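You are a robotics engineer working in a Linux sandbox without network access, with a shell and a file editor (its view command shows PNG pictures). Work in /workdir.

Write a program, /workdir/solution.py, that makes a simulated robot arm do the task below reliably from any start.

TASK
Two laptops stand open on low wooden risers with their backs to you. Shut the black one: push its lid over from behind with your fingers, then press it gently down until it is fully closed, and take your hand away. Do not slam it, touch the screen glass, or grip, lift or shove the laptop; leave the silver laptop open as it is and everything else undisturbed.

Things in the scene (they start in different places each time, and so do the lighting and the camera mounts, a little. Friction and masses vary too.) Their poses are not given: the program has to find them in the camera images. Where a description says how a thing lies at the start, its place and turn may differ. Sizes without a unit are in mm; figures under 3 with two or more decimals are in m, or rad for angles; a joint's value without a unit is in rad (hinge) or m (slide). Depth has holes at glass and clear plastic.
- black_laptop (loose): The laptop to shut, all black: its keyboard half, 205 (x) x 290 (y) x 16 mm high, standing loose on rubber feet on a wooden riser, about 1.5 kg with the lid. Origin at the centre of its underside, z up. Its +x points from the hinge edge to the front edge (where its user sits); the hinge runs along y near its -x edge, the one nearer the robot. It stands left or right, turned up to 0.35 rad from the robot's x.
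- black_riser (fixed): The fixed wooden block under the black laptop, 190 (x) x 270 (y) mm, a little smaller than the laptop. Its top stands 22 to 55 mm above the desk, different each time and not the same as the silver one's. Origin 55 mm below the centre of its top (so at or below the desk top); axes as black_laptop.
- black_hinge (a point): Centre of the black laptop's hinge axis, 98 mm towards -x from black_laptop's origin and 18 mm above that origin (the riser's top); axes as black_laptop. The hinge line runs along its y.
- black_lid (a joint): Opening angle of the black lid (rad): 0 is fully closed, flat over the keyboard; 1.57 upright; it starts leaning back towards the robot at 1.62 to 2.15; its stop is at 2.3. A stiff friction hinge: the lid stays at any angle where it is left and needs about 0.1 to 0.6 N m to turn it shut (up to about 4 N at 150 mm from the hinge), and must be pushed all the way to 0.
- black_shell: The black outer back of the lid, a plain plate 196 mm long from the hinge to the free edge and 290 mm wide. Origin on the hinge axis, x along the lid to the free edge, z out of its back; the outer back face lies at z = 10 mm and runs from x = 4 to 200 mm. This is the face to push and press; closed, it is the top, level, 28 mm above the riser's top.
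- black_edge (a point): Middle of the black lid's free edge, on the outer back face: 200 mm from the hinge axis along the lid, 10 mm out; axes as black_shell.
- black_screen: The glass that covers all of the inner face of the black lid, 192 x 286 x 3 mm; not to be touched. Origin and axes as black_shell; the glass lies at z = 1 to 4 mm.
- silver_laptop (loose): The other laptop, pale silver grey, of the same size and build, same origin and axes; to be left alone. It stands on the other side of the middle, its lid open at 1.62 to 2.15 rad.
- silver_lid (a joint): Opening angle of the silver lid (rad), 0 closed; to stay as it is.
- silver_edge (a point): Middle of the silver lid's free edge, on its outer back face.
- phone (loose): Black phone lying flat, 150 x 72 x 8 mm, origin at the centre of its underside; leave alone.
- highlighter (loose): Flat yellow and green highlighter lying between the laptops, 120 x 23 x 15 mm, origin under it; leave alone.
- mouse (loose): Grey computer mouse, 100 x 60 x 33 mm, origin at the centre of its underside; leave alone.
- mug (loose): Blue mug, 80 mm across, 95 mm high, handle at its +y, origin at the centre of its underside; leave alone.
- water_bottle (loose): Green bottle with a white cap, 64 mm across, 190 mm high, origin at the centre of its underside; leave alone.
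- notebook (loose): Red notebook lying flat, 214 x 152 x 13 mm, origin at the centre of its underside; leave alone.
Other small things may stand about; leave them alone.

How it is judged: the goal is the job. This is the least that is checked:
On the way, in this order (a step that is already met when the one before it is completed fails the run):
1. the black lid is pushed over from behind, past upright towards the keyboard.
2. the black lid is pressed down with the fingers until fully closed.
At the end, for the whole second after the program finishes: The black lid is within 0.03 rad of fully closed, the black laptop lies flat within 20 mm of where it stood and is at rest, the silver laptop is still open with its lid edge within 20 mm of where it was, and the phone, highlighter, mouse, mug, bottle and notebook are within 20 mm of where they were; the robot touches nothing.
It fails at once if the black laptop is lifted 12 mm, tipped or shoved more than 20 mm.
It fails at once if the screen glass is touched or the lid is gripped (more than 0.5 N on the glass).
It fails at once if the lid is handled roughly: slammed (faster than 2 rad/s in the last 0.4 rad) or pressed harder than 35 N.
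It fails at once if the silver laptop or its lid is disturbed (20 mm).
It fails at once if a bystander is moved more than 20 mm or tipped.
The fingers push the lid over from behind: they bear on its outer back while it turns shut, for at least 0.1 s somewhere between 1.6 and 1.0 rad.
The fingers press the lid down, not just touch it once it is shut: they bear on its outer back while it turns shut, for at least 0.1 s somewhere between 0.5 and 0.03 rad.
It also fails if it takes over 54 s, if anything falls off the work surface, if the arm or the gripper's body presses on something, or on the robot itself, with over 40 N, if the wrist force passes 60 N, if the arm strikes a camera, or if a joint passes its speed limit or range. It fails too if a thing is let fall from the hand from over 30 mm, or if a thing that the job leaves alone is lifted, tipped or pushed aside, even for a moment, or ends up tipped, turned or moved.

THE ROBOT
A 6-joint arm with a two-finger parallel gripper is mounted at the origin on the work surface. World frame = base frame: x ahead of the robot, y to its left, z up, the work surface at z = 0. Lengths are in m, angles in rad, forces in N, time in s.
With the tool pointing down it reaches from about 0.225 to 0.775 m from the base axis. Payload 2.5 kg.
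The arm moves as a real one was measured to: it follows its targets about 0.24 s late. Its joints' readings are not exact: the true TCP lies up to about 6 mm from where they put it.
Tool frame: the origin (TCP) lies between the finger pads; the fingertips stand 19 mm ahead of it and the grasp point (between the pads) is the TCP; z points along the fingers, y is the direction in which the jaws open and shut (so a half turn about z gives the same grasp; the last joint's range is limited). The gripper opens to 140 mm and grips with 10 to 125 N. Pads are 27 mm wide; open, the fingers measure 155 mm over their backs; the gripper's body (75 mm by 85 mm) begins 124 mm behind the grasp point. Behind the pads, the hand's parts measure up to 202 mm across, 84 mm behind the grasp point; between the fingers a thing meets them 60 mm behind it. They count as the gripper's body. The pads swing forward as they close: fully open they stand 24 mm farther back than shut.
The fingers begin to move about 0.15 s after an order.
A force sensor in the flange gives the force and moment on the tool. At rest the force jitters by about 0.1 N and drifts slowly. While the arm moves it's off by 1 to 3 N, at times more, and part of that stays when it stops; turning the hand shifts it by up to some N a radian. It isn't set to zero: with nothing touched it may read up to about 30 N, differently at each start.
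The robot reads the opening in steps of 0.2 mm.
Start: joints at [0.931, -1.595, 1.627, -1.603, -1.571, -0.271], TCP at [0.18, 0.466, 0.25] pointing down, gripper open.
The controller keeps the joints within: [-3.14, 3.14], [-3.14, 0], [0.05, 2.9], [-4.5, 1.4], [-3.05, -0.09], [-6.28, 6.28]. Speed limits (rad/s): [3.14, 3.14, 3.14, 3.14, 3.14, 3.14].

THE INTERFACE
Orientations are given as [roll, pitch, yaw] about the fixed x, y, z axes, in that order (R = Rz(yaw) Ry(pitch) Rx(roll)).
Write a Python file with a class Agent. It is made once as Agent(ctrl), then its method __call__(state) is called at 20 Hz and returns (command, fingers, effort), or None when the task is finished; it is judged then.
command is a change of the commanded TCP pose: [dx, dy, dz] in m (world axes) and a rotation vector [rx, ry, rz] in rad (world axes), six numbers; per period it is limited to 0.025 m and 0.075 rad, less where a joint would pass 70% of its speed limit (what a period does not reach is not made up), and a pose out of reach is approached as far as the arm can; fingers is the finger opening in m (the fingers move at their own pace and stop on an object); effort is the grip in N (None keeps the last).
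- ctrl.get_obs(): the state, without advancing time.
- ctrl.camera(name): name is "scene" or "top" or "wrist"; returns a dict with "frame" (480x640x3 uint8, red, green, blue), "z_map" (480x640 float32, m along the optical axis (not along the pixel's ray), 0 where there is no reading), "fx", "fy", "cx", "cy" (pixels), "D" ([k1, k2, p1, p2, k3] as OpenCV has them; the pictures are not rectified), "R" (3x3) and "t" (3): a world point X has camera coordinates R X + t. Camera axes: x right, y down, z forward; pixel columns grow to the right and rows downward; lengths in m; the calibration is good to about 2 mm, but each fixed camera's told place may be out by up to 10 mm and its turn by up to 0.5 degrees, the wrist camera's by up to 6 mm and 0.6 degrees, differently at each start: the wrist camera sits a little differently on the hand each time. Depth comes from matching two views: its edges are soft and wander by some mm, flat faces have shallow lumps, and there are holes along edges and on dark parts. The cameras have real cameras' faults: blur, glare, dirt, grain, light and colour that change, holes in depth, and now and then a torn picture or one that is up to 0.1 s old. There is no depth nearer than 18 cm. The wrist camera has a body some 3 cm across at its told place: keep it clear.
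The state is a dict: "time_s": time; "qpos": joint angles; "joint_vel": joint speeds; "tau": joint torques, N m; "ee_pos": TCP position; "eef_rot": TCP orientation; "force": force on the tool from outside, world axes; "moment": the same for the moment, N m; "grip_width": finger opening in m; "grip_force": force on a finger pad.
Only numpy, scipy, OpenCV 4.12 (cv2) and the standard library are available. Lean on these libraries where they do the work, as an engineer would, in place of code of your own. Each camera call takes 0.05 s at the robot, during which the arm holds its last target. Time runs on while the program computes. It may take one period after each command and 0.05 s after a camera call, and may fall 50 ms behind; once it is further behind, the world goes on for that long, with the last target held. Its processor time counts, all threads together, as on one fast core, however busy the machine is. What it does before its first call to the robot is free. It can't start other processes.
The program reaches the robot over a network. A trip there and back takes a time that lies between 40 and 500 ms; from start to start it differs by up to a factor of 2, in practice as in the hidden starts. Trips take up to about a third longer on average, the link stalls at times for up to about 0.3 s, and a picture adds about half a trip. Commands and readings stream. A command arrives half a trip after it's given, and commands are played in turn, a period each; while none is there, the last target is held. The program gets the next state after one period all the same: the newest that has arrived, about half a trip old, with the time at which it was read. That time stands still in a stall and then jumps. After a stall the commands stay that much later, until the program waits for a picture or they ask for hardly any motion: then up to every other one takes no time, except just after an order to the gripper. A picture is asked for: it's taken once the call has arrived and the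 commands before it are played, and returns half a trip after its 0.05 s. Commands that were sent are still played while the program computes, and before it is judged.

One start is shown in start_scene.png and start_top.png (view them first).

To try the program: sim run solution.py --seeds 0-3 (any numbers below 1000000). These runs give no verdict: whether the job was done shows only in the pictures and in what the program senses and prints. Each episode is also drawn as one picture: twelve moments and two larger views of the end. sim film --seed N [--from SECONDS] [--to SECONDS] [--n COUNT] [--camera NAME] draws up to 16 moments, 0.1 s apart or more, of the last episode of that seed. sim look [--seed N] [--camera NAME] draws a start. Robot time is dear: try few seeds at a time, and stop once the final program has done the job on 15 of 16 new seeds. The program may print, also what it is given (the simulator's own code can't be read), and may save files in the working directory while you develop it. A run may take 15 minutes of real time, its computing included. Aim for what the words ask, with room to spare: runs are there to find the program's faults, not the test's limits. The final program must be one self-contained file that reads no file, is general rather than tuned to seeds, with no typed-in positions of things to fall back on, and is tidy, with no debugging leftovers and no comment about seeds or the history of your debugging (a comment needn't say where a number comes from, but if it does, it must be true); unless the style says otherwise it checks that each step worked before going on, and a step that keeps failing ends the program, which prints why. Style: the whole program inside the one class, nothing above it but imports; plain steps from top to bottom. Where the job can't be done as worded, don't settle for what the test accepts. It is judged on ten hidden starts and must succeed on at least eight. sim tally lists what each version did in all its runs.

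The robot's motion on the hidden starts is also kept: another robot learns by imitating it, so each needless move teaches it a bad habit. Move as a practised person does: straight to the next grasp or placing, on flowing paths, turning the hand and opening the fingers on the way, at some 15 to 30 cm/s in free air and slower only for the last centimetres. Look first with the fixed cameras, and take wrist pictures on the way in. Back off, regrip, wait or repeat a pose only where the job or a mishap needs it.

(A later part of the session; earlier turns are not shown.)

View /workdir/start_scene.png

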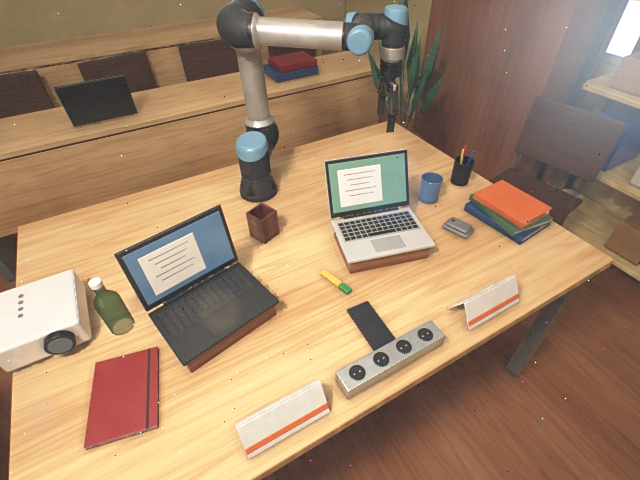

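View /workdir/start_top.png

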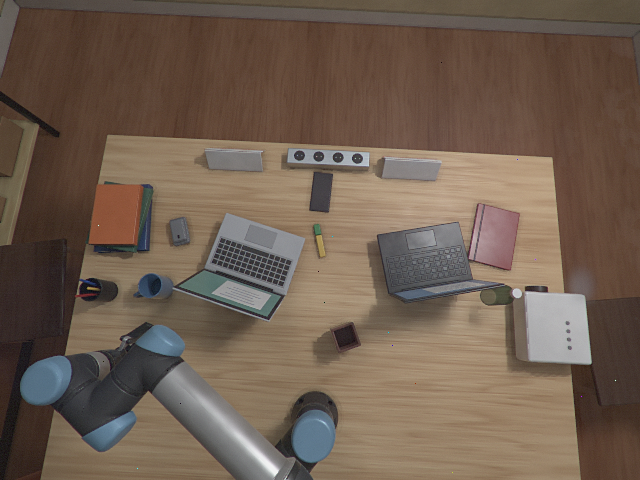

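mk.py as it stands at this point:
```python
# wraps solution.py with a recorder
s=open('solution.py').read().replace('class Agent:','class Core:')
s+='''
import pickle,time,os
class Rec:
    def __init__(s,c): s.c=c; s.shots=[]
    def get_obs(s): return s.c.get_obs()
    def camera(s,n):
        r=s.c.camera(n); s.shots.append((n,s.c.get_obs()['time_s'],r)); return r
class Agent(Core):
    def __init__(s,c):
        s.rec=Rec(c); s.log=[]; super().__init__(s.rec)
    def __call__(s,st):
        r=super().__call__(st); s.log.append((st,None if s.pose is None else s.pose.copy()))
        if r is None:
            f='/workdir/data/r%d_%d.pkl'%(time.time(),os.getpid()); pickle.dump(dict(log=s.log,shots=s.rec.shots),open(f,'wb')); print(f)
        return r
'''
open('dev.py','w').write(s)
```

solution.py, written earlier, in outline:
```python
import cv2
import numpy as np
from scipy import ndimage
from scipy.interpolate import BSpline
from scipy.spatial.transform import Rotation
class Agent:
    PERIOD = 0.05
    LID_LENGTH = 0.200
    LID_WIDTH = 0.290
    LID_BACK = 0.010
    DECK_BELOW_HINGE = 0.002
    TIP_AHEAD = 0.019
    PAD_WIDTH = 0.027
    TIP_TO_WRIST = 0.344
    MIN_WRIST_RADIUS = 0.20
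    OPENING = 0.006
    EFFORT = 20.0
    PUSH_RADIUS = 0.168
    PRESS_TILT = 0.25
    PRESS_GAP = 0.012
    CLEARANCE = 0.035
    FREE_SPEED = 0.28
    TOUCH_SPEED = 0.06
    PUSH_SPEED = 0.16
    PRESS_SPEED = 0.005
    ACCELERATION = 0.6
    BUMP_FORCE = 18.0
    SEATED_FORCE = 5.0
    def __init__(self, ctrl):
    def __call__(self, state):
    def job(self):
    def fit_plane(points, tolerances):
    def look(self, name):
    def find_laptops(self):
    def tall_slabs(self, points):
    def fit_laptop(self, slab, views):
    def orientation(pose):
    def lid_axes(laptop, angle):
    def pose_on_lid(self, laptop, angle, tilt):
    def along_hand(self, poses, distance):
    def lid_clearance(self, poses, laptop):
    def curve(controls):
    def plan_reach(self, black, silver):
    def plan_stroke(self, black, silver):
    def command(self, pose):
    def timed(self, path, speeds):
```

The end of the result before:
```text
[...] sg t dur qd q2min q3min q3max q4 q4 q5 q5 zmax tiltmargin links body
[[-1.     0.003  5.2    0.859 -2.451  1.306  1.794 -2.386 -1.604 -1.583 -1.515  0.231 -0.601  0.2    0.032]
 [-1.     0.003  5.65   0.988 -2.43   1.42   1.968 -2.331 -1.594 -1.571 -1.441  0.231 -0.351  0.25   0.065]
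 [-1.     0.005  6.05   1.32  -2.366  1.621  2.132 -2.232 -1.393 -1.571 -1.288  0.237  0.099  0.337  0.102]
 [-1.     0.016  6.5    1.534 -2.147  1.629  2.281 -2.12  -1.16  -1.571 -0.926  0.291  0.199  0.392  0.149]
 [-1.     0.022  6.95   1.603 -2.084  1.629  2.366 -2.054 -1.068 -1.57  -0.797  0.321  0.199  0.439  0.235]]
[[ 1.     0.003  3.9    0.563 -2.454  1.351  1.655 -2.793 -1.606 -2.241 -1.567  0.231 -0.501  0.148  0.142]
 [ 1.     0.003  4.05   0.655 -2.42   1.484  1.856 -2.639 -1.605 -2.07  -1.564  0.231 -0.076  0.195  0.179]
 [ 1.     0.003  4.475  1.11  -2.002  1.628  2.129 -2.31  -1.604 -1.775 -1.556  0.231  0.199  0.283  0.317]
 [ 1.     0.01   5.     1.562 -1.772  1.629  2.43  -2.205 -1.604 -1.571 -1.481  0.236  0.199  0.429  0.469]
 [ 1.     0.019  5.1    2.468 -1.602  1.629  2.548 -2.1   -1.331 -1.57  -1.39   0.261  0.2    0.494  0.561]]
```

```bash
cd /workdir; python3 mk.py; sim run dev.py --seeds 0-1; ls pics
cat > lg.py <<'E'
import pickle,sys,numpy as np
from solution import Agent
np.set_printoptions(precision=4,suppress=True,linewidth=160)
from scipy.spatial.transform import Rotation as Ro
d=pickle.load(open(sys.argv[1],'rb')); step=int(sys.argv[2]); t0=float(sys.argv[3]) if len(sys.argv)>3 else 0
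f0=d['log'][0][0]['force']
for i,(s,p) in enumerate(d['log']):
    if i%step==0 and s['time_s']>=t0:
        tip=s['ee_pos']+Ro.from_euler('xyz',s['eef_rot']).apply([0,0,.019])
        print(i,'%.2f'%s['time_s'],p[:3],tip,np.round(s['force']-f0,1),'%.3f'%s['grip_width'])
E
```

```text
seed 0: ran (10.82 s)
  peaks (forces smoothed over 0.04 s; joint_speed as a share of its limit): {'wrist_N': 22.69, 'joint_speed': 0.5}
  printed:
    {'hinge': array([0.39222561, 0.33484008, 0.04185784]), 'yaw': np.float64(-0.337442995281008), 'axes': array([[ 0.94360431,  0.33107538,  0.        ],
           [-0.33107538,  0.94360431, -0.        ],
           [-0.        ,  0.        ,  1.        ]]), 'angle': np.float64(1.912592897652145), 'shade': np.float64(0.7114427860696517)} {'hinge': array([ 0.49916277, -0.23907868,  0.0603093 ]), 'yaw': np.float64(0.1598645506509111), 'axes': array([[ 0.98724885, -0.15918449,  0.        ],
           [ 0.15918449,  0.98724885,  0.        ],
           [ 0.        ,  0.        ,  1.        ]]), 'angle': np.float64(1.7723021178251779), 'shade': np.float64(1.1261194029850745)}
    /workdir/data/r1799214040_3388.pkl
seed 1: ran (12.64 s)
  peaks (forces smoothed over 0.04 s; joint_speed as a share of its limit): {'wrist_N': 20.41, 'joint_speed': 0.39}
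  printed:
    {'hinge': array([ 0.46408518, -0.28696427,  0.04495593]), 'yaw': np.float64(0.31759106716396246), 'axes': array([[ 0.94999043, -0.31227901,  0.        ],
           [ 0.31227901,  0.94999043,  0.        ],
           [ 0.        ,  0.        ,  1.        ]]), 'angle': np.float64(1.8425469105138363), 'shade': np.float64(0.47420634920634924)} {'hinge': array([0.53435706, 0.18215862, 0.06722953]), 'yaw': np.float64(0.029521808896611323), 'axes': array([[ 0.99956426, -0.02951752,  0.        ],
           [ 0.02951752,  0.99956426,  0.        ],
           [ 0.        ,  0.        ,  1.        ]]), 'angle': np.float64(1.7298783023292612), 'shade': np.float64(1.0138888888888888)}
    /workdir/data/r1799214041_3389.pkl
seed 0 drawn, picture: /workdir/pics/film_10_0.png
seed 1 drawn, picture: /workdir/pics/film_10_1.png
2 run
all_scene.png
all_top.png
all_wrist.png
film_10_0.png
film_10_1.png
z_scene.png
z_top.png
```

```bash
cd /workdir; python3 lg.py data/r1799214040_3388.pkl 1 1.5; python3 lg.py data/r1799214041_3389.pkl 2 3
```

View /workdir/pics/film_10_0.png

View /workdir/pics/film_10_1.png

```text
25 1.53 [0.2902 0.3707 0.1943] [0.2348 0.4009 0.2226] [ 5.  -6.2  3.7] 0.006
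26 1.58 [0.2968 0.3683 0.1929] [0.2407 0.3965 0.2186] [ 7.3 -6.2  4.4] 0.006
27 1.63 [0.3021 0.3665 0.1919] [0.2476 0.3923 0.2141] [ 7.1 -8.2  5. ] 0.006
28 1.68 [0.3061 0.3651 0.1913] [0.2552 0.3884 0.2096] [ 6.4 -8.1  3.8] 0.006
29 1.73 [0.309  0.364  0.1909] [0.2631 0.3846 0.2055] [ 8.4 -7.8  3.5] 0.006
30 1.78 [0.3118 0.363  0.1906] [0.2709 0.3811 0.2019] [ 5.8 -8.3  4.2] 0.006
31 1.83 [0.3146 0.3621 0.1903] [0.2784 0.3779 0.1989] [ 7.5 -8.6  3.8] 0.006
32 1.88 [0.3174 0.3611 0.19  ] [0.2852 0.375  0.1965] [ 8.4 -9.5  3.6] 0.006
33 1.93 [0.3202 0.3601 0.1902] [0.2912 0.3725 0.1947] [ 8.6 -8.9  4.8] 0.006
34 1.98 [0.3227 0.3592 0.1914] [0.2964 0.3704 0.1933] [ 8.4 -9.6  3.9] 0.006
35 2.03 [0.3253 0.3583 0.1925] [0.3009 0.3687 0.1922] [ 8.4 -8.8  4.2] 0.006
36 2.08 [0.3278 0.3574 0.1935] [0.3049 0.3671 0.1914] [ 7.3 -9.7  4.3] 0.006
37 2.13 [0.3304 0.3565 0.1945] [0.3085 0.3657 0.1907] [ 7.7 -8.9  3.9] 0.006
38 2.18 [0.3333 0.3555 0.1955] [0.3118 0.3644 0.1904] [ 7.2 -9.   4.4] 0.006
39 2.23 [0.3373 0.3541 0.1969] [0.3148 0.3633 0.1904] [ 1.7 -7.4  6. ] 0.006
40 2.28 [0.3427 0.3522 0.1985] [0.3176 0.3624 0.1908] [ 3.3 -7.3  6.5] 0.006
41 2.33 [0.3495 0.3498 0.2002] [0.3204 0.3614 0.1914] [ 3.8 -7.7  5.8] 0.006
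42 2.38 [0.3567 0.3473 0.2017] [0.3231 0.3604 0.1921] [ 2.8 -8.3  5.4] 0.006
43 2.43 [0.364  0.3447 0.2028] [0.326  0.3594 0.193 ] [ 3.1 -8.2  6.6] 0.006
44 2.48 [0.3713 0.3422 0.2035] [0.3294 0.3583 0.194 ] [ 2.9 -9.1  5.8] 0.006
45 2.53 [0.3787 0.3396 0.2039] [0.3333 0.3569 0.1952] [ 1.2 -8.7  7.4] 0.006
46 2.58 [0.3861 0.337  0.2039] [0.338  0.3553 0.1965] [ 3.9 -8.3  6.2] 0.006
47 2.63 [0.3934 0.3344 0.2036] [0.3434 0.3535 0.1978] [ 3.7 -9.2  6.5] 0.006
48 2.68 [0.4008 0.3318 0.2028] [0.3493 0.3514 0.199 ] [ 3.3 -9.8  5.6] 0.006
49 2.73 [0.4081 0.3293 0.2018] [0.3557 0.3492 0.2001] [ 4.4 -9.3  4.9] 0.006
50 2.78 [0.4153 0.3267 0.2003] [0.3624 0.3469 0.201 ] [ 5.8 -9.2  3.2] 0.006
51 2.83 [0.4225 0.3242 0.1985] [0.368  0.3449 0.2015] [ 4.4 -8.9  4.9] 0.006
52 2.88 [0.4296 0.3217 0.1963] [0.375  0.3425 0.2018] [ 5.5 -9.   3.4] 0.006
53 2.93 [0.4366 0.3193 0.1938] [0.3833 0.3396 0.2018] [ 5.8 -8.   3.4] 0.006
54 2.98 [0.4434 0.3169 0.191 ] [0.3904 0.3371 0.2014] [ 4.7 -9.2  2.6] 0.006
55 3.03 [0.4502 0.3145 0.1878] [0.3976 0.3346 0.2007] [ 6.1 -8.9  2.8] 0.006
56 3.08 [0.4567 0.3122 0.1842] [0.4048 0.3321 0.1997] [ 5.6 -7.9  2.5] 0.006
57 3.13 [0.4631 0.31   0.1804] [0.412  0.3296 0.1983] [ 5.  -9.2  2.3] 0.006
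58 3.18 [0.4694 0.3078 0.1762] [0.4191 0.3271 0.1967] [ 5.  -9.4  2.2] 0.006
59 3.23 [0.4754 0.3057 0.1717] [0.4262 0.3246 0.1947] [ 5.9 -9.2  1.8] 0.006
60 3.28 [0.4812 0.3036 0.1669] [0.4331 0.3222 0.1923] [ 5.5 -8.6  2.5] 0.006
61 3.33 [0.4869 0.3016 0.1619] [0.44   0.3198 0.1896] [ 5.9 -8.7  2.5] 0.006
62 3.38 [0.4922 0.2998 0.1565] [0.4467 0.3175 0.1865] [ 5.9 -8.4  2.7] 0.006
63 3.43 [0.4974 0.298  0.1509] [0.4533 0.3151 0.1832] [ 5.2 -8.6  3.2] 0.006
64 3.48 [0.5022 0.2962 0.1451] [0.4597 0.3129 0.1794] [ 5.7 -7.8  3. ] 0.006
65 3.53 [0.5068 0.2946 0.139 ] [0.4659 0.3107 0.1754] [ 6.4 -8.   1.9] 0.006
66 3.58 [0.5112 0.2931 0.1327] [0.472  0.3086 0.1711] [ 6.3 -8.9  3.2] 0.006
67 3.63 [0.5152 0.2917 0.1261] [0.4779 0.3065 0.1665] [ 5.8 -9.2  1.9] 0.006
68 3.68 [0.5188 0.2904 0.1197] [0.4835 0.3045 0.1615] [ 6.5 -8.6  3.3] 0.006
69 3.73 [0.5218 0.2894 0.1137] [0.4889 0.3026 0.1563] [ 6.5 -8.4  2.7] 0.006
70 3.78 [0.5244 0.2885 0.108 ] [0.4941 0.3008 0.1509] [ 6.6 -9.4  3.9] 0.006
71 3.83 [0.5266 0.2877 0.1027] [0.499  0.299  0.1451] [ 6.7 -9.4  3.9] 0.006
72 3.88 [0.5285 0.287  0.0978] [0.5037 0.2974 0.1392] [ 7.9 -9.4  3.1] 0.006
73 3.93 [0.5301 0.2865 0.0932] [0.508  0.2958 0.1332] [ 5.8 -8.4  2.3] 0.006
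74 3.98 [0.5314 0.286  0.089 ] [0.5119 0.2944 0.1271] [ 6.5 -8.6  4. ] 0.006
75 4.03 [0.5326 0.2856 0.0851] [0.5154 0.2931 0.1212] [ 6.4 -8.7  3.6] 0.006
76 4.08 [0.5336 0.2853 0.0815] [0.5185 0.292  0.1154] [  7.7 -10.    2.9] 0.006
77 4.13 [0.5344 0.285  0.0783] [0.5212 0.291  0.1099] [  7.7 -11.    3. ] 0.006
78 4.18 [0.5351 0.2847 0.0753] [0.5236 0.2901 0.1047] [  7.3 -10.    2.4] 0.006
79 4.23 [0.5356 0.2845 0.0726] [0.5257 0.2894 0.0998] [  7.6 -10.6   3.1] 0.006
80 4.28 [0.5361 0.2843 0.0702] [0.5275 0.2887 0.0952] [ 7.3 -9.2  2.2] 0.006
81 4.33 [0.5366 0.2842 0.0679] [0.529  0.2881 0.0909] [ 6.6 -9.3  2.5] 0.006
82 4.38 [0.5368 0.2841 0.0662] [0.5303 0.2876 0.0869] [ 6.3 -9.3  2.4] 0.006
83 4.43 [0.537  0.284  0.0653] [0.5314 0.2872 0.0833] [ 7.4 -8.5  3. ] 0.006
84 4.48 [0.537 0.284 0.065] [0.5324 0.2869 0.0799] [ 7.1 -8.4  3.2] 0.006
85 4.53 [0.537  0.284  0.0648] [0.5332 0.2866 0.0768] [ 7.6 -8.9  2.6] 0.006
86 4.58 [0.537  0.284  0.0645] [0.5339 0.2863 0.074 ] [ 7.8 -9.3  2.7] 0.006
87 4.63 [0.537  0.284  0.0643] [0.5344 0.2861 0.0717] [ 7.4 -8.9  2.6] 0.006
88 4.68 [0.537 0.284 0.064] [0.5349 0.286  0.0697] [ 7.1 -9.9  3.1] 0.006
89 4.73 [0.537  0.284  0.0638] [0.5352 0.2859 0.0681] [ 7.9 -9.6  2.9] 0.006
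90 4.78 [0.537  0.284  0.0635] [0.5354 0.2858 0.067 ] [ 7.3 -9.7  2.2] 0.006
91 4.83 [0.537  0.284  0.0633] [0.5355 0.2857 0.0661] [ 7.6 -9.5  2.5] 0.006
92 4.88 [0.537 0.284 0.063] [0.5356 0.2857 0.0654] [ 7.4 -9.4  2.6] 0.006
93 4.93 [0.537  0.284  0.0628] [0.5357 0.2857 0.0649] [ 7.8 -8.7  2.3] 0.006
94 4.97 [0.537  0.284  0.0625] [0.5358 0.2856 0.0645] [ 7.2 -9.5  1.8] 0.006
95 5.03 [0.537  0.284  0.0623] [0.5358 0.2856 0.0641] [ 7.4 -9.5  2.5] 0.006
96 5.08 [0.537 0.284 0.062] [0.5358 0.2856 0.0637] [ 7.6 -9.6  2.8] 0.006
97 5.13 [0.537  0.284  0.0618] [0.5359 0.2856 0.0634] [ 7.2 -9.9  2.6] 0.006
98 5.18 [0.537  0.284  0.0615] [0.5359 0.2856 0.0632] [  7.3 -10.    2.8] 0.006
99 5.22 [0.537  0.284  0.0613] [0.5359 0.2856 0.0629] [ 7.5 -9.9  3.2] 0.006
100 5.28 [0.537 0.284 0.061] [0.5359 0.2856 0.0626] [  7.8 -10.    2.9] 0.006
101 5.33 [0.537  0.284  0.0608] [0.5359 0.2856 0.0624] [ 7.7 -9.7  2.7] 0.006
102 5.38 [0.537  0.284  0.0605] [0.5359 0.2856 0.0621] [ 8.1 -9.3  3.3] 0.006
103 5.43 [0.537  0.284  0.0603] [0.5359 0.2856 0.0619] [ 8.  -9.8  2.7] 0.006
104 5.48 [0.537 0.284 0.06 ] [0.536  0.2856 0.0616] [ 8.2 -9.9  2.9] 0.006
105 5.53 [0.537  0.284  0.0598] [0.536  0.2856 0.0614] [  8.4 -10.3   2.4] 0.006
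106 5.58 [0.537  0.284  0.0595] [0.536  0.2856 0.0611] [  8.3 -10.1   2.8] 0.006
107 5.63 [0.537  0.284  0.0593] [0.536  0.2856 0.0609] [ 8.  -9.8  2.9] 0.006
108 5.68 [0.537 0.284 0.059] [0.536  0.2856 0.0606] [  8.6 -10.2   3.1] 0.006
109 5.73 [0.537  0.284  0.0588] [0.536  0.2856 0.0604] [  9.1 -10.4   3.6] 0.006
110 5.78 [0.537  0.284  0.0585] [0.536  0.2856 0.0602] [  8.7 -10.    3.2] 0.006
111 5.83 [0.537  0.284  0.0583] [0.536  0.2855 0.0599] [ 8.8 -9.6  2.4] 0.006
112 5.88 [0.537 0.284 0.058] [0.5361 0.2855 0.0597] [  9.2 -10.    3. ] 0.006
113 5.93 [0.537  0.284  0.0578] [0.5361 0.2855 0.0594] [ 9.3 -9.7  2.6] 0.006
114 5.98 [0.537  0.284  0.0575] [0.5361 0.2855 0.0592] [  8.9 -10.    3.1] 0.006
115 6.03 [0.537  0.284  0.0573] [0.5361 0.2855 0.0589] [ 9.3 -9.7  2.7] 0.006
116 6.08 [0.537 0.284 0.057] [0.5361 0.2855 0.0587] [ 9.2 -9.3  2.2] 0.006
117 6.13 [0.537  0.284  0.0568] [0.5361 0.2855 0.0585] [ 8.9 -9.8  2.3] 0.006
118 6.18 [0.537  0.284  0.0565] [0.5361 0.2855 0.0582] [ 9.3 -9.6  2.7] 0.006
119 6.22 [0.537  0.284  0.0563] [0.5361 0.2855 0.058 ] [  9.3 -10.3   2.2] 0.006
120 6.28 [0.537 0.284 0.056] [0.5361 0.2855 0.0577] [ 9.  -9.8  2. ] 0.006
121 6.33 [0.537  0.284  0.0558] [0.5361 0.2855 0.0575] [  9.4 -10.    2.8] 0.006
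122 6.38 [0.537  0.284  0.0555] [0.5361 0.2855 0.0572] [ 9.7 -9.7  2.7] 0.006
123 6.42 [0.537  0.284  0.0553] [0.5361 0.2855 0.057 ] [  9.2 -10.    3.6] 0.006
124 6.48 [0.537 0.284 0.055] [0.5362 0.2855 0.0569] [  8.2 -10.1   6.5] 0.006
125 6.53 [0.537 0.284 0.055] [0.5362 0.2855 0.0567] [  7.1 -10.9   9. ] 0.006
126 6.58 [0.537 0.284 0.055] [0.5363 0.2856 0.0566] [  6.  -10.8  11.3] 0.006
127 6.63 [0.537 0.284 0.055] [0.5363 0.2856 0.0565] [  4.4 -11.   13.8] 0.006
128 6.68 [0.537 0.284 0.055] [0.5364 0.2856 0.0564] [  3.6 -11.5  16. ] 0.006
129 6.73 [0.537 0.284 0.055] [0.5364 0.2856 0.0563] [  2.4 -11.8  18.2] 0.006
130 6.78 [0.537 0.284 0.055] [0.5364 0.2856 0.0563] [  0.9 -11.8  19.5] 0.006
131 6.83 [0.537 0.284 0.055] [0.5364 0.2856 0.0563] [  0.1 -11.9  20.4] 0.006
132 6.88 [0.537 0.284 0.055] [0.5364 0.2856 0.0562] [ -0.  -12.1  20.8] 0.006
133 6.93 [0.537 0.284 0.055] [0.5364 0.2856 0.0562] [ -0.1 -12.2  21.7] 0.006
134 6.98 [0.537 0.284 0.055] [0.5365 0.2856 0.0562] [ -0.6 -12.2  21.9] 0.006
135 7.03 [0.537 0.284 0.055] [0.5364 0.2856 0.0562] [ -0.4 -12.8  21.9] 0.006
136 7.08 [0.537 0.284 0.055] [0.5365 0.2856 0.0562] [ -0.3 -12.5  21.8] 0.006
137 7.13 [0.537 0.284 0.055] [0.5365 0.2856 0.0562] [ -1.  -12.4  22. ] 0.006
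138 7.18 [0.537 0.284 0.055] [0.5365 0.2856 0.0562] [ -1.1 -12.2  22.3] 0.006
139 7.23 [0.537 0.284 0.055] [0.5365 0.2856 0.0562] [ -0.7 -12.3  22.4] 0.006
140 7.28 [0.537 0.284 0.055] [0.5365 0.2856 0.0562] [ -0.6 -12.2  22.5] 0.006
141 7.33 [0.537 0.284 0.055] [0.5365 0.2856 0.0562] [ -1.  -12.2  22.1] 0.006
142 7.38 [0.537 0.284 0.055] [0.5365 0.2856 0.0562] [ -0.6 -12.8  22.4] 0.006
143 7.43 [0.537 0.284 0.055] [0.5365 0.2856 0.0562] [ -0.7 -12.5  22.5] 0.006
144 7.48 [0.537 0.284 0.055] [0.5365 0.2856 0.0562] [ -0.6 -12.2  22.3] 0.006
145 7.53 [0.5366 0.284  0.0565] [0.5365 0.2856 0.0562] [ -0.8 -12.4  22.3] 0.006
146 7.74 [0.5361 0.284  0.058 ] [0.5365 0.2856 0.0562] [ -0.7 -12.3  22.5] 0.006
147 7.80 [0.5352 0.284  0.061 ] [0.5365 0.2856 0.0562] [ -0.5 -12.2  22.3] 0.006
148 7.85 [0.5339 0.284  0.0654] [0.5365 0.2856 0.0562] [ -0.5 -12.4  21.9] 0.006
149 7.90 [0.5321 0.284  0.0713] [0.5364 0.2856 0.0563] [  1.8 -11.5  17.9] 0.006
150 7.95 [0.53   0.284  0.0784] [0.5362 0.2856 0.0565] [  6.1 -10.7  10.7] 0.006
151 8.00 [0.5275 0.284  0.0868] [0.5359 0.2856 0.0571] [ 9.6 -9.4  2.9] 0.006
152 8.05 [0.5247 0.284  0.0959] [0.535  0.2855 0.0581] [ 9.2 -8.8  0.5] 0.006
153 8.10 [0.522 0.284 0.105] [0.5341 0.2855 0.0603] [ 9.4 -9.   1. ] 0.006
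154 8.14 [0.5193 0.284  0.1141] [0.5333 0.2855 0.063 ] [ 8.2 -9.7  1. ] 0.006
155 8.20 [0.5166 0.284  0.1232] [0.5318 0.2855 0.0682] [ 8.3 -9.7  1.1] 0.006
156 8.25 [0.514  0.284  0.1316] [0.5301 0.2855 0.0739] [  8.6 -10.6   1. ] 0.006
157 8.30 [0.5119 0.284  0.1387] [0.5283 0.2856 0.0805] [ 9.3 -9.8  0.6] 0.006
158 8.35 [0.5101 0.284  0.1446] [0.5262 0.2856 0.0879] [  8.1 -10.9   1. ] 0.006
159 8.40 [0.5088 0.284  0.1491] [0.5239 0.2856 0.0959] [ 8.3 -9.8  1.6] 0.006
160 8.45 [0.5079 0.284  0.152 ] [0.5215 0.2857 0.1041] [ 8.2 -9.2  1.9] 0.006
161 8.50 [0.5075 0.284  0.1535] [0.5192 0.2857 0.1123] [ 9.  -8.9  1.2] 0.006
162 8.55 [0.507 0.284 0.155] [0.5169 0.2858 0.1202] [ 8.2 -9.7  1.4] 0.006
163 8.60 [0.507 0.284 0.155] [0.5147 0.2858 0.1275] [  9.1 -11.    1.1] 0.006
164 8.65 [0.507 0.284 0.155] [0.5128 0.2858 0.1339] [  8.4 -11.1   1.5] 0.006
165 8.70 [0.507 0.284 0.155] [0.5111 0.2857 0.1393] [  8.3 -10.    2.3] 0.006
166 8.75 [0.507 0.284 0.155] [0.5098 0.2857 0.1436] [ 9.2 -9.2  1.3] 0.006
167 8.80 [0.507 0.284 0.155] [0.5087 0.2857 0.147 ] [ 9.  -9.5  1.4] 0.006
168 8.85 [0.507 0.284 0.155] [0.5079 0.2857 0.1494] [ 8.2 -9.4  1.4] 0.006
169 8.90 [0.507 0.284 0.155] [0.5073 0.2856 0.1511] [  8.2 -10.1   1. ] 0.006
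170 8.95 [0.507 0.284 0.155] [0.5068 0.2856 0.1523] [  7.2 -10.4   1.5] 0.006
171 9.00 [0.507 0.284 0.155] [0.5065 0.2856 0.1531] [  8.1 -10.5   1.7] 0.006
56 3.06 [ 0.3334 -0.219   0.2786] [ 0.3346 -0.1191  0.2878] [-6.2 -2.1 -1.8] 0.006
58 3.16 [ 0.3332 -0.2461  0.2732] [ 0.3351 -0.1467  0.2862] [-4.9 -2.9 -1.9] 0.006
60 3.26 [ 0.3336 -0.2724  0.2648] [ 0.3353 -0.1742  0.2839] [-5.7 -1.  -2.1] 0.006
62 3.36 [ 0.3356 -0.2966  0.2518] [ 0.3352 -0.2017  0.2806] [-7.9 -1.  -1.8] 0.006
64 3.46 [ 0.3428 -0.3146  0.2324] [ 0.3351 -0.2289  0.2757] [-7.2 -2.  -0.7] 0.006
66 3.56 [ 0.3576 -0.3193  0.2141] [ 0.3354 -0.2554  0.2683] [-8.3 -1.9 -2. ] 0.006
68 3.66 [ 0.373  -0.3164  0.2047] [ 0.3373 -0.28    0.2569] [-8.4 -1.8 -2.8] 0.006
70 3.76 [ 0.3844 -0.3131  0.2007] [ 0.3428 -0.2991  0.2415] [-8.2 -1.5 -3.6] 0.006
72 3.86 [ 0.3909 -0.311   0.1993] [ 0.3527 -0.3097  0.2261] [-8.8 -2.3 -2.8] 0.006
74 3.96 [ 0.3966 -0.3092  0.1984] [ 0.3646 -0.3133  0.2144] [-9.2 -1.8 -4. ] 0.006
76 4.06 [ 0.4021 -0.3073  0.1985] [ 0.3756 -0.3133  0.207 ] [-7.3 -1.3 -3. ] 0.006
78 4.16 [ 0.4075 -0.3056  0.2003] [ 0.3844 -0.312   0.2027] [-7.9 -1.4 -2.2] 0.006
80 4.26 [ 0.4129 -0.3038  0.202 ] [ 0.3916 -0.3103  0.2004] [-8.  -2.3 -2.1] 0.006
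82 4.36 [ 0.4199 -0.3015  0.2038] [ 0.3979 -0.3085  0.1997] [-8.1 -1.2 -3. ] 0.006
84 4.46 [ 0.4324 -0.2974  0.2061] [ 0.4037 -0.3068  0.2002] [-13.3  -3.3  -1.5] 0.006
86 4.56 [ 0.4474 -0.2925  0.2075] [ 0.4094 -0.3051  0.2014] [-12.1  -1.6   0.3] 0.006
88 4.66 [ 0.4624 -0.2875  0.2074] [ 0.4168 -0.3028  0.203 ] [-12.3  -2.6  -0.3] 0.006
90 4.76 [ 0.4773 -0.2826  0.2058] [ 0.4271 -0.2996  0.2049] [-11.9  -2.6   1.4] 0.006
92 4.86 [ 0.492  -0.2778  0.2027] [ 0.4397 -0.2956  0.2063] [-11.   -2.    0.4] 0.006
94 4.96 [ 0.5064 -0.273   0.1982] [ 0.4536 -0.2911  0.2067] [-11.9  -2.9   1. ] 0.006
96 5.06 [ 0.5203 -0.2685  0.1922] [ 0.468  -0.2864  0.206 ] [-11.6  -1.9   1.4] 0.006
98 5.16 [ 0.5336 -0.2641  0.1849] [ 0.4826 -0.2817  0.2038] [-10.4  -2.6   2.3] 0.006
100 5.26 [ 0.5462 -0.26    0.1763] [ 0.4971 -0.2769  0.2002] [-9.4 -1.   0.7] 0.006
102 5.36 [ 0.558  -0.2561  0.1665] [ 0.5112 -0.2723  0.1952] [-8.9 -2.6  1.6] 0.006
104 5.46 [ 0.5688 -0.2526  0.1555] [ 0.5248 -0.2678  0.1888] [-8.1 -1.5  1.6] 0.006
106 5.56 [ 0.5785 -0.2493  0.1435] [ 0.5378 -0.2636  0.1811] [-7.1 -1.9  2.2] 0.006
108 5.66 [ 0.5872 -0.2465  0.1306] [ 0.5501 -0.2595  0.1721] [-7.4 -1.4  1.9] 0.006
110 5.76 [ 0.5941 -0.2442  0.1179] [ 0.5614 -0.2558  0.1619] [-7.2 -1.5  1.1] 0.006
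112 5.86 [ 0.5991 -0.2426  0.1067] [ 0.5718 -0.2523  0.1506] [-6.8 -2.3  1.2] 0.006
114 5.96 [ 0.6026 -0.2414  0.0969] [ 0.581  -0.2493  0.1385] [-7.6 -2.3  0.2] 0.006
116 6.06 [ 0.6053 -0.2406  0.0886] [ 0.5887 -0.2467  0.1263] [-5.9 -2.5  0.7] 0.006
118 6.16 [ 0.6071 -0.2399  0.0816] [ 0.5947 -0.2446  0.1147] [-7.  -2.2 -0.6] 0.006
120 6.26 [ 0.6084 -0.2395  0.0758] [ 0.5993 -0.243   0.1041] [-8.1 -1.3 -0.1] 0.006
122 6.36 [ 0.6094 -0.2392  0.071 ] [ 0.6027 -0.2418  0.095 ] [-8.2 -1.8 -0.5] 0.006
124 6.46 [ 0.6098 -0.239   0.0684] [ 0.6052 -0.2409  0.0871] [-8.1 -2.2 -0.8] 0.006
126 6.56 [ 0.6098 -0.239   0.0679] [ 0.607  -0.2402  0.0805] [-7.6 -0.9 -0.2] 0.006
128 6.66 [ 0.6098 -0.239   0.0674] [ 0.6083 -0.2397  0.0752] [-8.6 -1.8 -0.1] 0.006
130 6.76 [ 0.6098 -0.239   0.0669] [ 0.609  -0.2394  0.0716] [-8.1 -2.3  0.3] 0.006
132 6.86 [ 0.6098 -0.239   0.0664] [ 0.6094 -0.2393  0.0695] [-7.5 -0.6 -0.2] 0.006
134 6.96 [ 0.6098 -0.239   0.0659] [ 0.6096 -0.2392  0.0683] [-7.6 -1.   0.4] 0.006
136 7.06 [ 0.6098 -0.239   0.0654] [ 0.6097 -0.2392  0.0675] [-7.2 -1.9 -0.1] 0.006
138 7.16 [ 0.6098 -0.239   0.0649] [ 0.6098 -0.2392  0.0668] [-7.9 -1.7 -0.3] 0.006
140 7.26 [ 0.6098 -0.239   0.0644] [ 0.6098 -0.2392  0.0663] [-8.  -1.9  0.1] 0.006
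142 7.36 [ 0.6098 -0.239   0.0639] [ 0.6099 -0.2391  0.0658] [-8.2 -2.1  0.8] 0.006
144 7.46 [ 0.6098 -0.239   0.0634] [ 0.6099 -0.2391  0.0653] [-7.9 -1.8  0.7] 0.006
146 7.56 [ 0.6098 -0.239   0.0629] [ 0.6099 -0.2391  0.0648] [-7.7 -1.7  0.5] 0.006
148 7.66 [ 0.6098 -0.239   0.0624] [ 0.6099 -0.2391  0.0643] [-7.6 -1.7  0.7] 0.006
150 7.76 [ 0.6098 -0.239   0.0619] [ 0.6099 -0.2391  0.0638] [-6.4 -1.8  0.9] 0.006
152 7.86 [ 0.6098 -0.239   0.0614] [ 0.61   -0.2391  0.0633] [-6.3 -1.6  0.6] 0.006
154 7.96 [ 0.6098 -0.239   0.0609] [ 0.61   -0.2391  0.0628] [-6.1 -2.   0.4] 0.006
156 8.06 [ 0.6098 -0.239   0.0604] [ 0.61   -0.2391  0.0623] [-6.6 -1.2  1.2] 0.006
158 8.16 [ 0.6098 -0.239   0.0599] [ 0.61   -0.2391  0.0619] [-5.5 -0.8  0.8] 0.006
160 8.26 [ 0.6098 -0.239   0.0594] [ 0.61   -0.2391  0.0614] [-6.4 -1.3  0.7] 0.006
162 8.36 [ 0.6098 -0.239   0.0589] [ 0.6101 -0.2391  0.061 ] [-7.3 -1.4  4.1] 0.006
164 8.46 [ 0.6098 -0.239   0.0589] [ 0.6102 -0.2392  0.0608] [-9.8 -0.   8.3] 0.006
166 8.56 [ 0.6098 -0.239   0.0589] [ 0.6103 -0.2392  0.0606] [-12.    0.6  12.5] 0.006
168 8.66 [ 0.6098 -0.239   0.0589] [ 0.6103 -0.2393  0.0605] [-13.8   1.5  15.4] 0.006
170 8.76 [ 0.6098 -0.239   0.0589] [ 0.6103 -0.2393  0.0604] [-14.4   2.1  17.2] 0.006
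172 8.86 [ 0.6098 -0.239   0.0589] [ 0.6103 -0.2393  0.0604] [-15.1   2.1  17.6] 0.006
174 8.96 [ 0.6098 -0.239   0.0589] [ 0.6103 -0.2393  0.0604] [-15.4   2.4  18. ] 0.006
176 9.06 [ 0.6098 -0.239   0.0589] [ 0.6103 -0.2393  0.0604] [-15.5   2.3  18.1] 0.006
178 9.16 [ 0.6098 -0.239   0.0589] [ 0.6104 -0.2393  0.0604] [-15.1   2.2  18.3] 0.006
180 9.26 [ 0.6098 -0.239   0.0589] [ 0.6104 -0.2393  0.0604] [-15.3   2.4  18.6] 0.006
182 9.36 [ 0.6098 -0.239   0.0589] [ 0.6103 -0.2393  0.0603] [-15.3   2.2  18.2] 0.006
184 9.62 [ 0.6089 -0.239   0.0619] [ 0.6104 -0.2393  0.0604] [-15.2   2.6  18.4] 0.006
186 9.72 [ 0.6067 -0.239   0.0693] [ 0.6103 -0.2393  0.0604] [-14.7   2.2  17.7] 0.006
188 9.82 [ 0.6028 -0.239   0.0823] [ 0.6101 -0.2392  0.0608] [-8.8  0.1  6.8] 0.006
190 9.92 [ 0.5976 -0.239   0.0998] [ 0.6088 -0.239   0.0625] [-7.5 -1.3 -2.2] 0.006
192 10.02 [ 0.5921 -0.239   0.118 ] [ 0.6068 -0.239   0.0685] [-6.8 -0.5 -2.3] 0.006
194 10.12 [ 0.5869 -0.239   0.1355] [ 0.6037 -0.2391  0.0791] [-6.7 -1.1 -1.8] 0.006
196 10.22 [ 0.583  -0.239   0.1485] [ 0.5996 -0.2392  0.0934] [-6.4 -2.2 -1.7] 0.006
198 10.32 [ 0.5807 -0.239   0.1559] [ 0.5949 -0.2394  0.1096] [-6.6 -2.1 -1. ] 0.006
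200 10.42 [ 0.5798 -0.239   0.1589] [ 0.5903 -0.2395  0.1256] [-7.1 -0.6 -1.7] 0.006
202 10.52 [ 0.5798 -0.239   0.1589] [ 0.5863 -0.2395  0.139 ] [-6.8 -1.9 -1.3] 0.006
204 10.62 [ 0.5798 -0.239   0.1589] [ 0.5834 -0.2394  0.1484] [-6.2 -1.3 -1.4] 0.006
206 10.72 [ 0.5798 -0.239   0.1589] [ 0.5816 -0.2393  0.1539] [-7.2 -1.7 -0.9] 0.006
208 10.82 [ 0.5798 -0.239   0.1589] [ 0.5807 -0.2392  0.1566] [-6.6 -0.7 -1.3] 0.006
```

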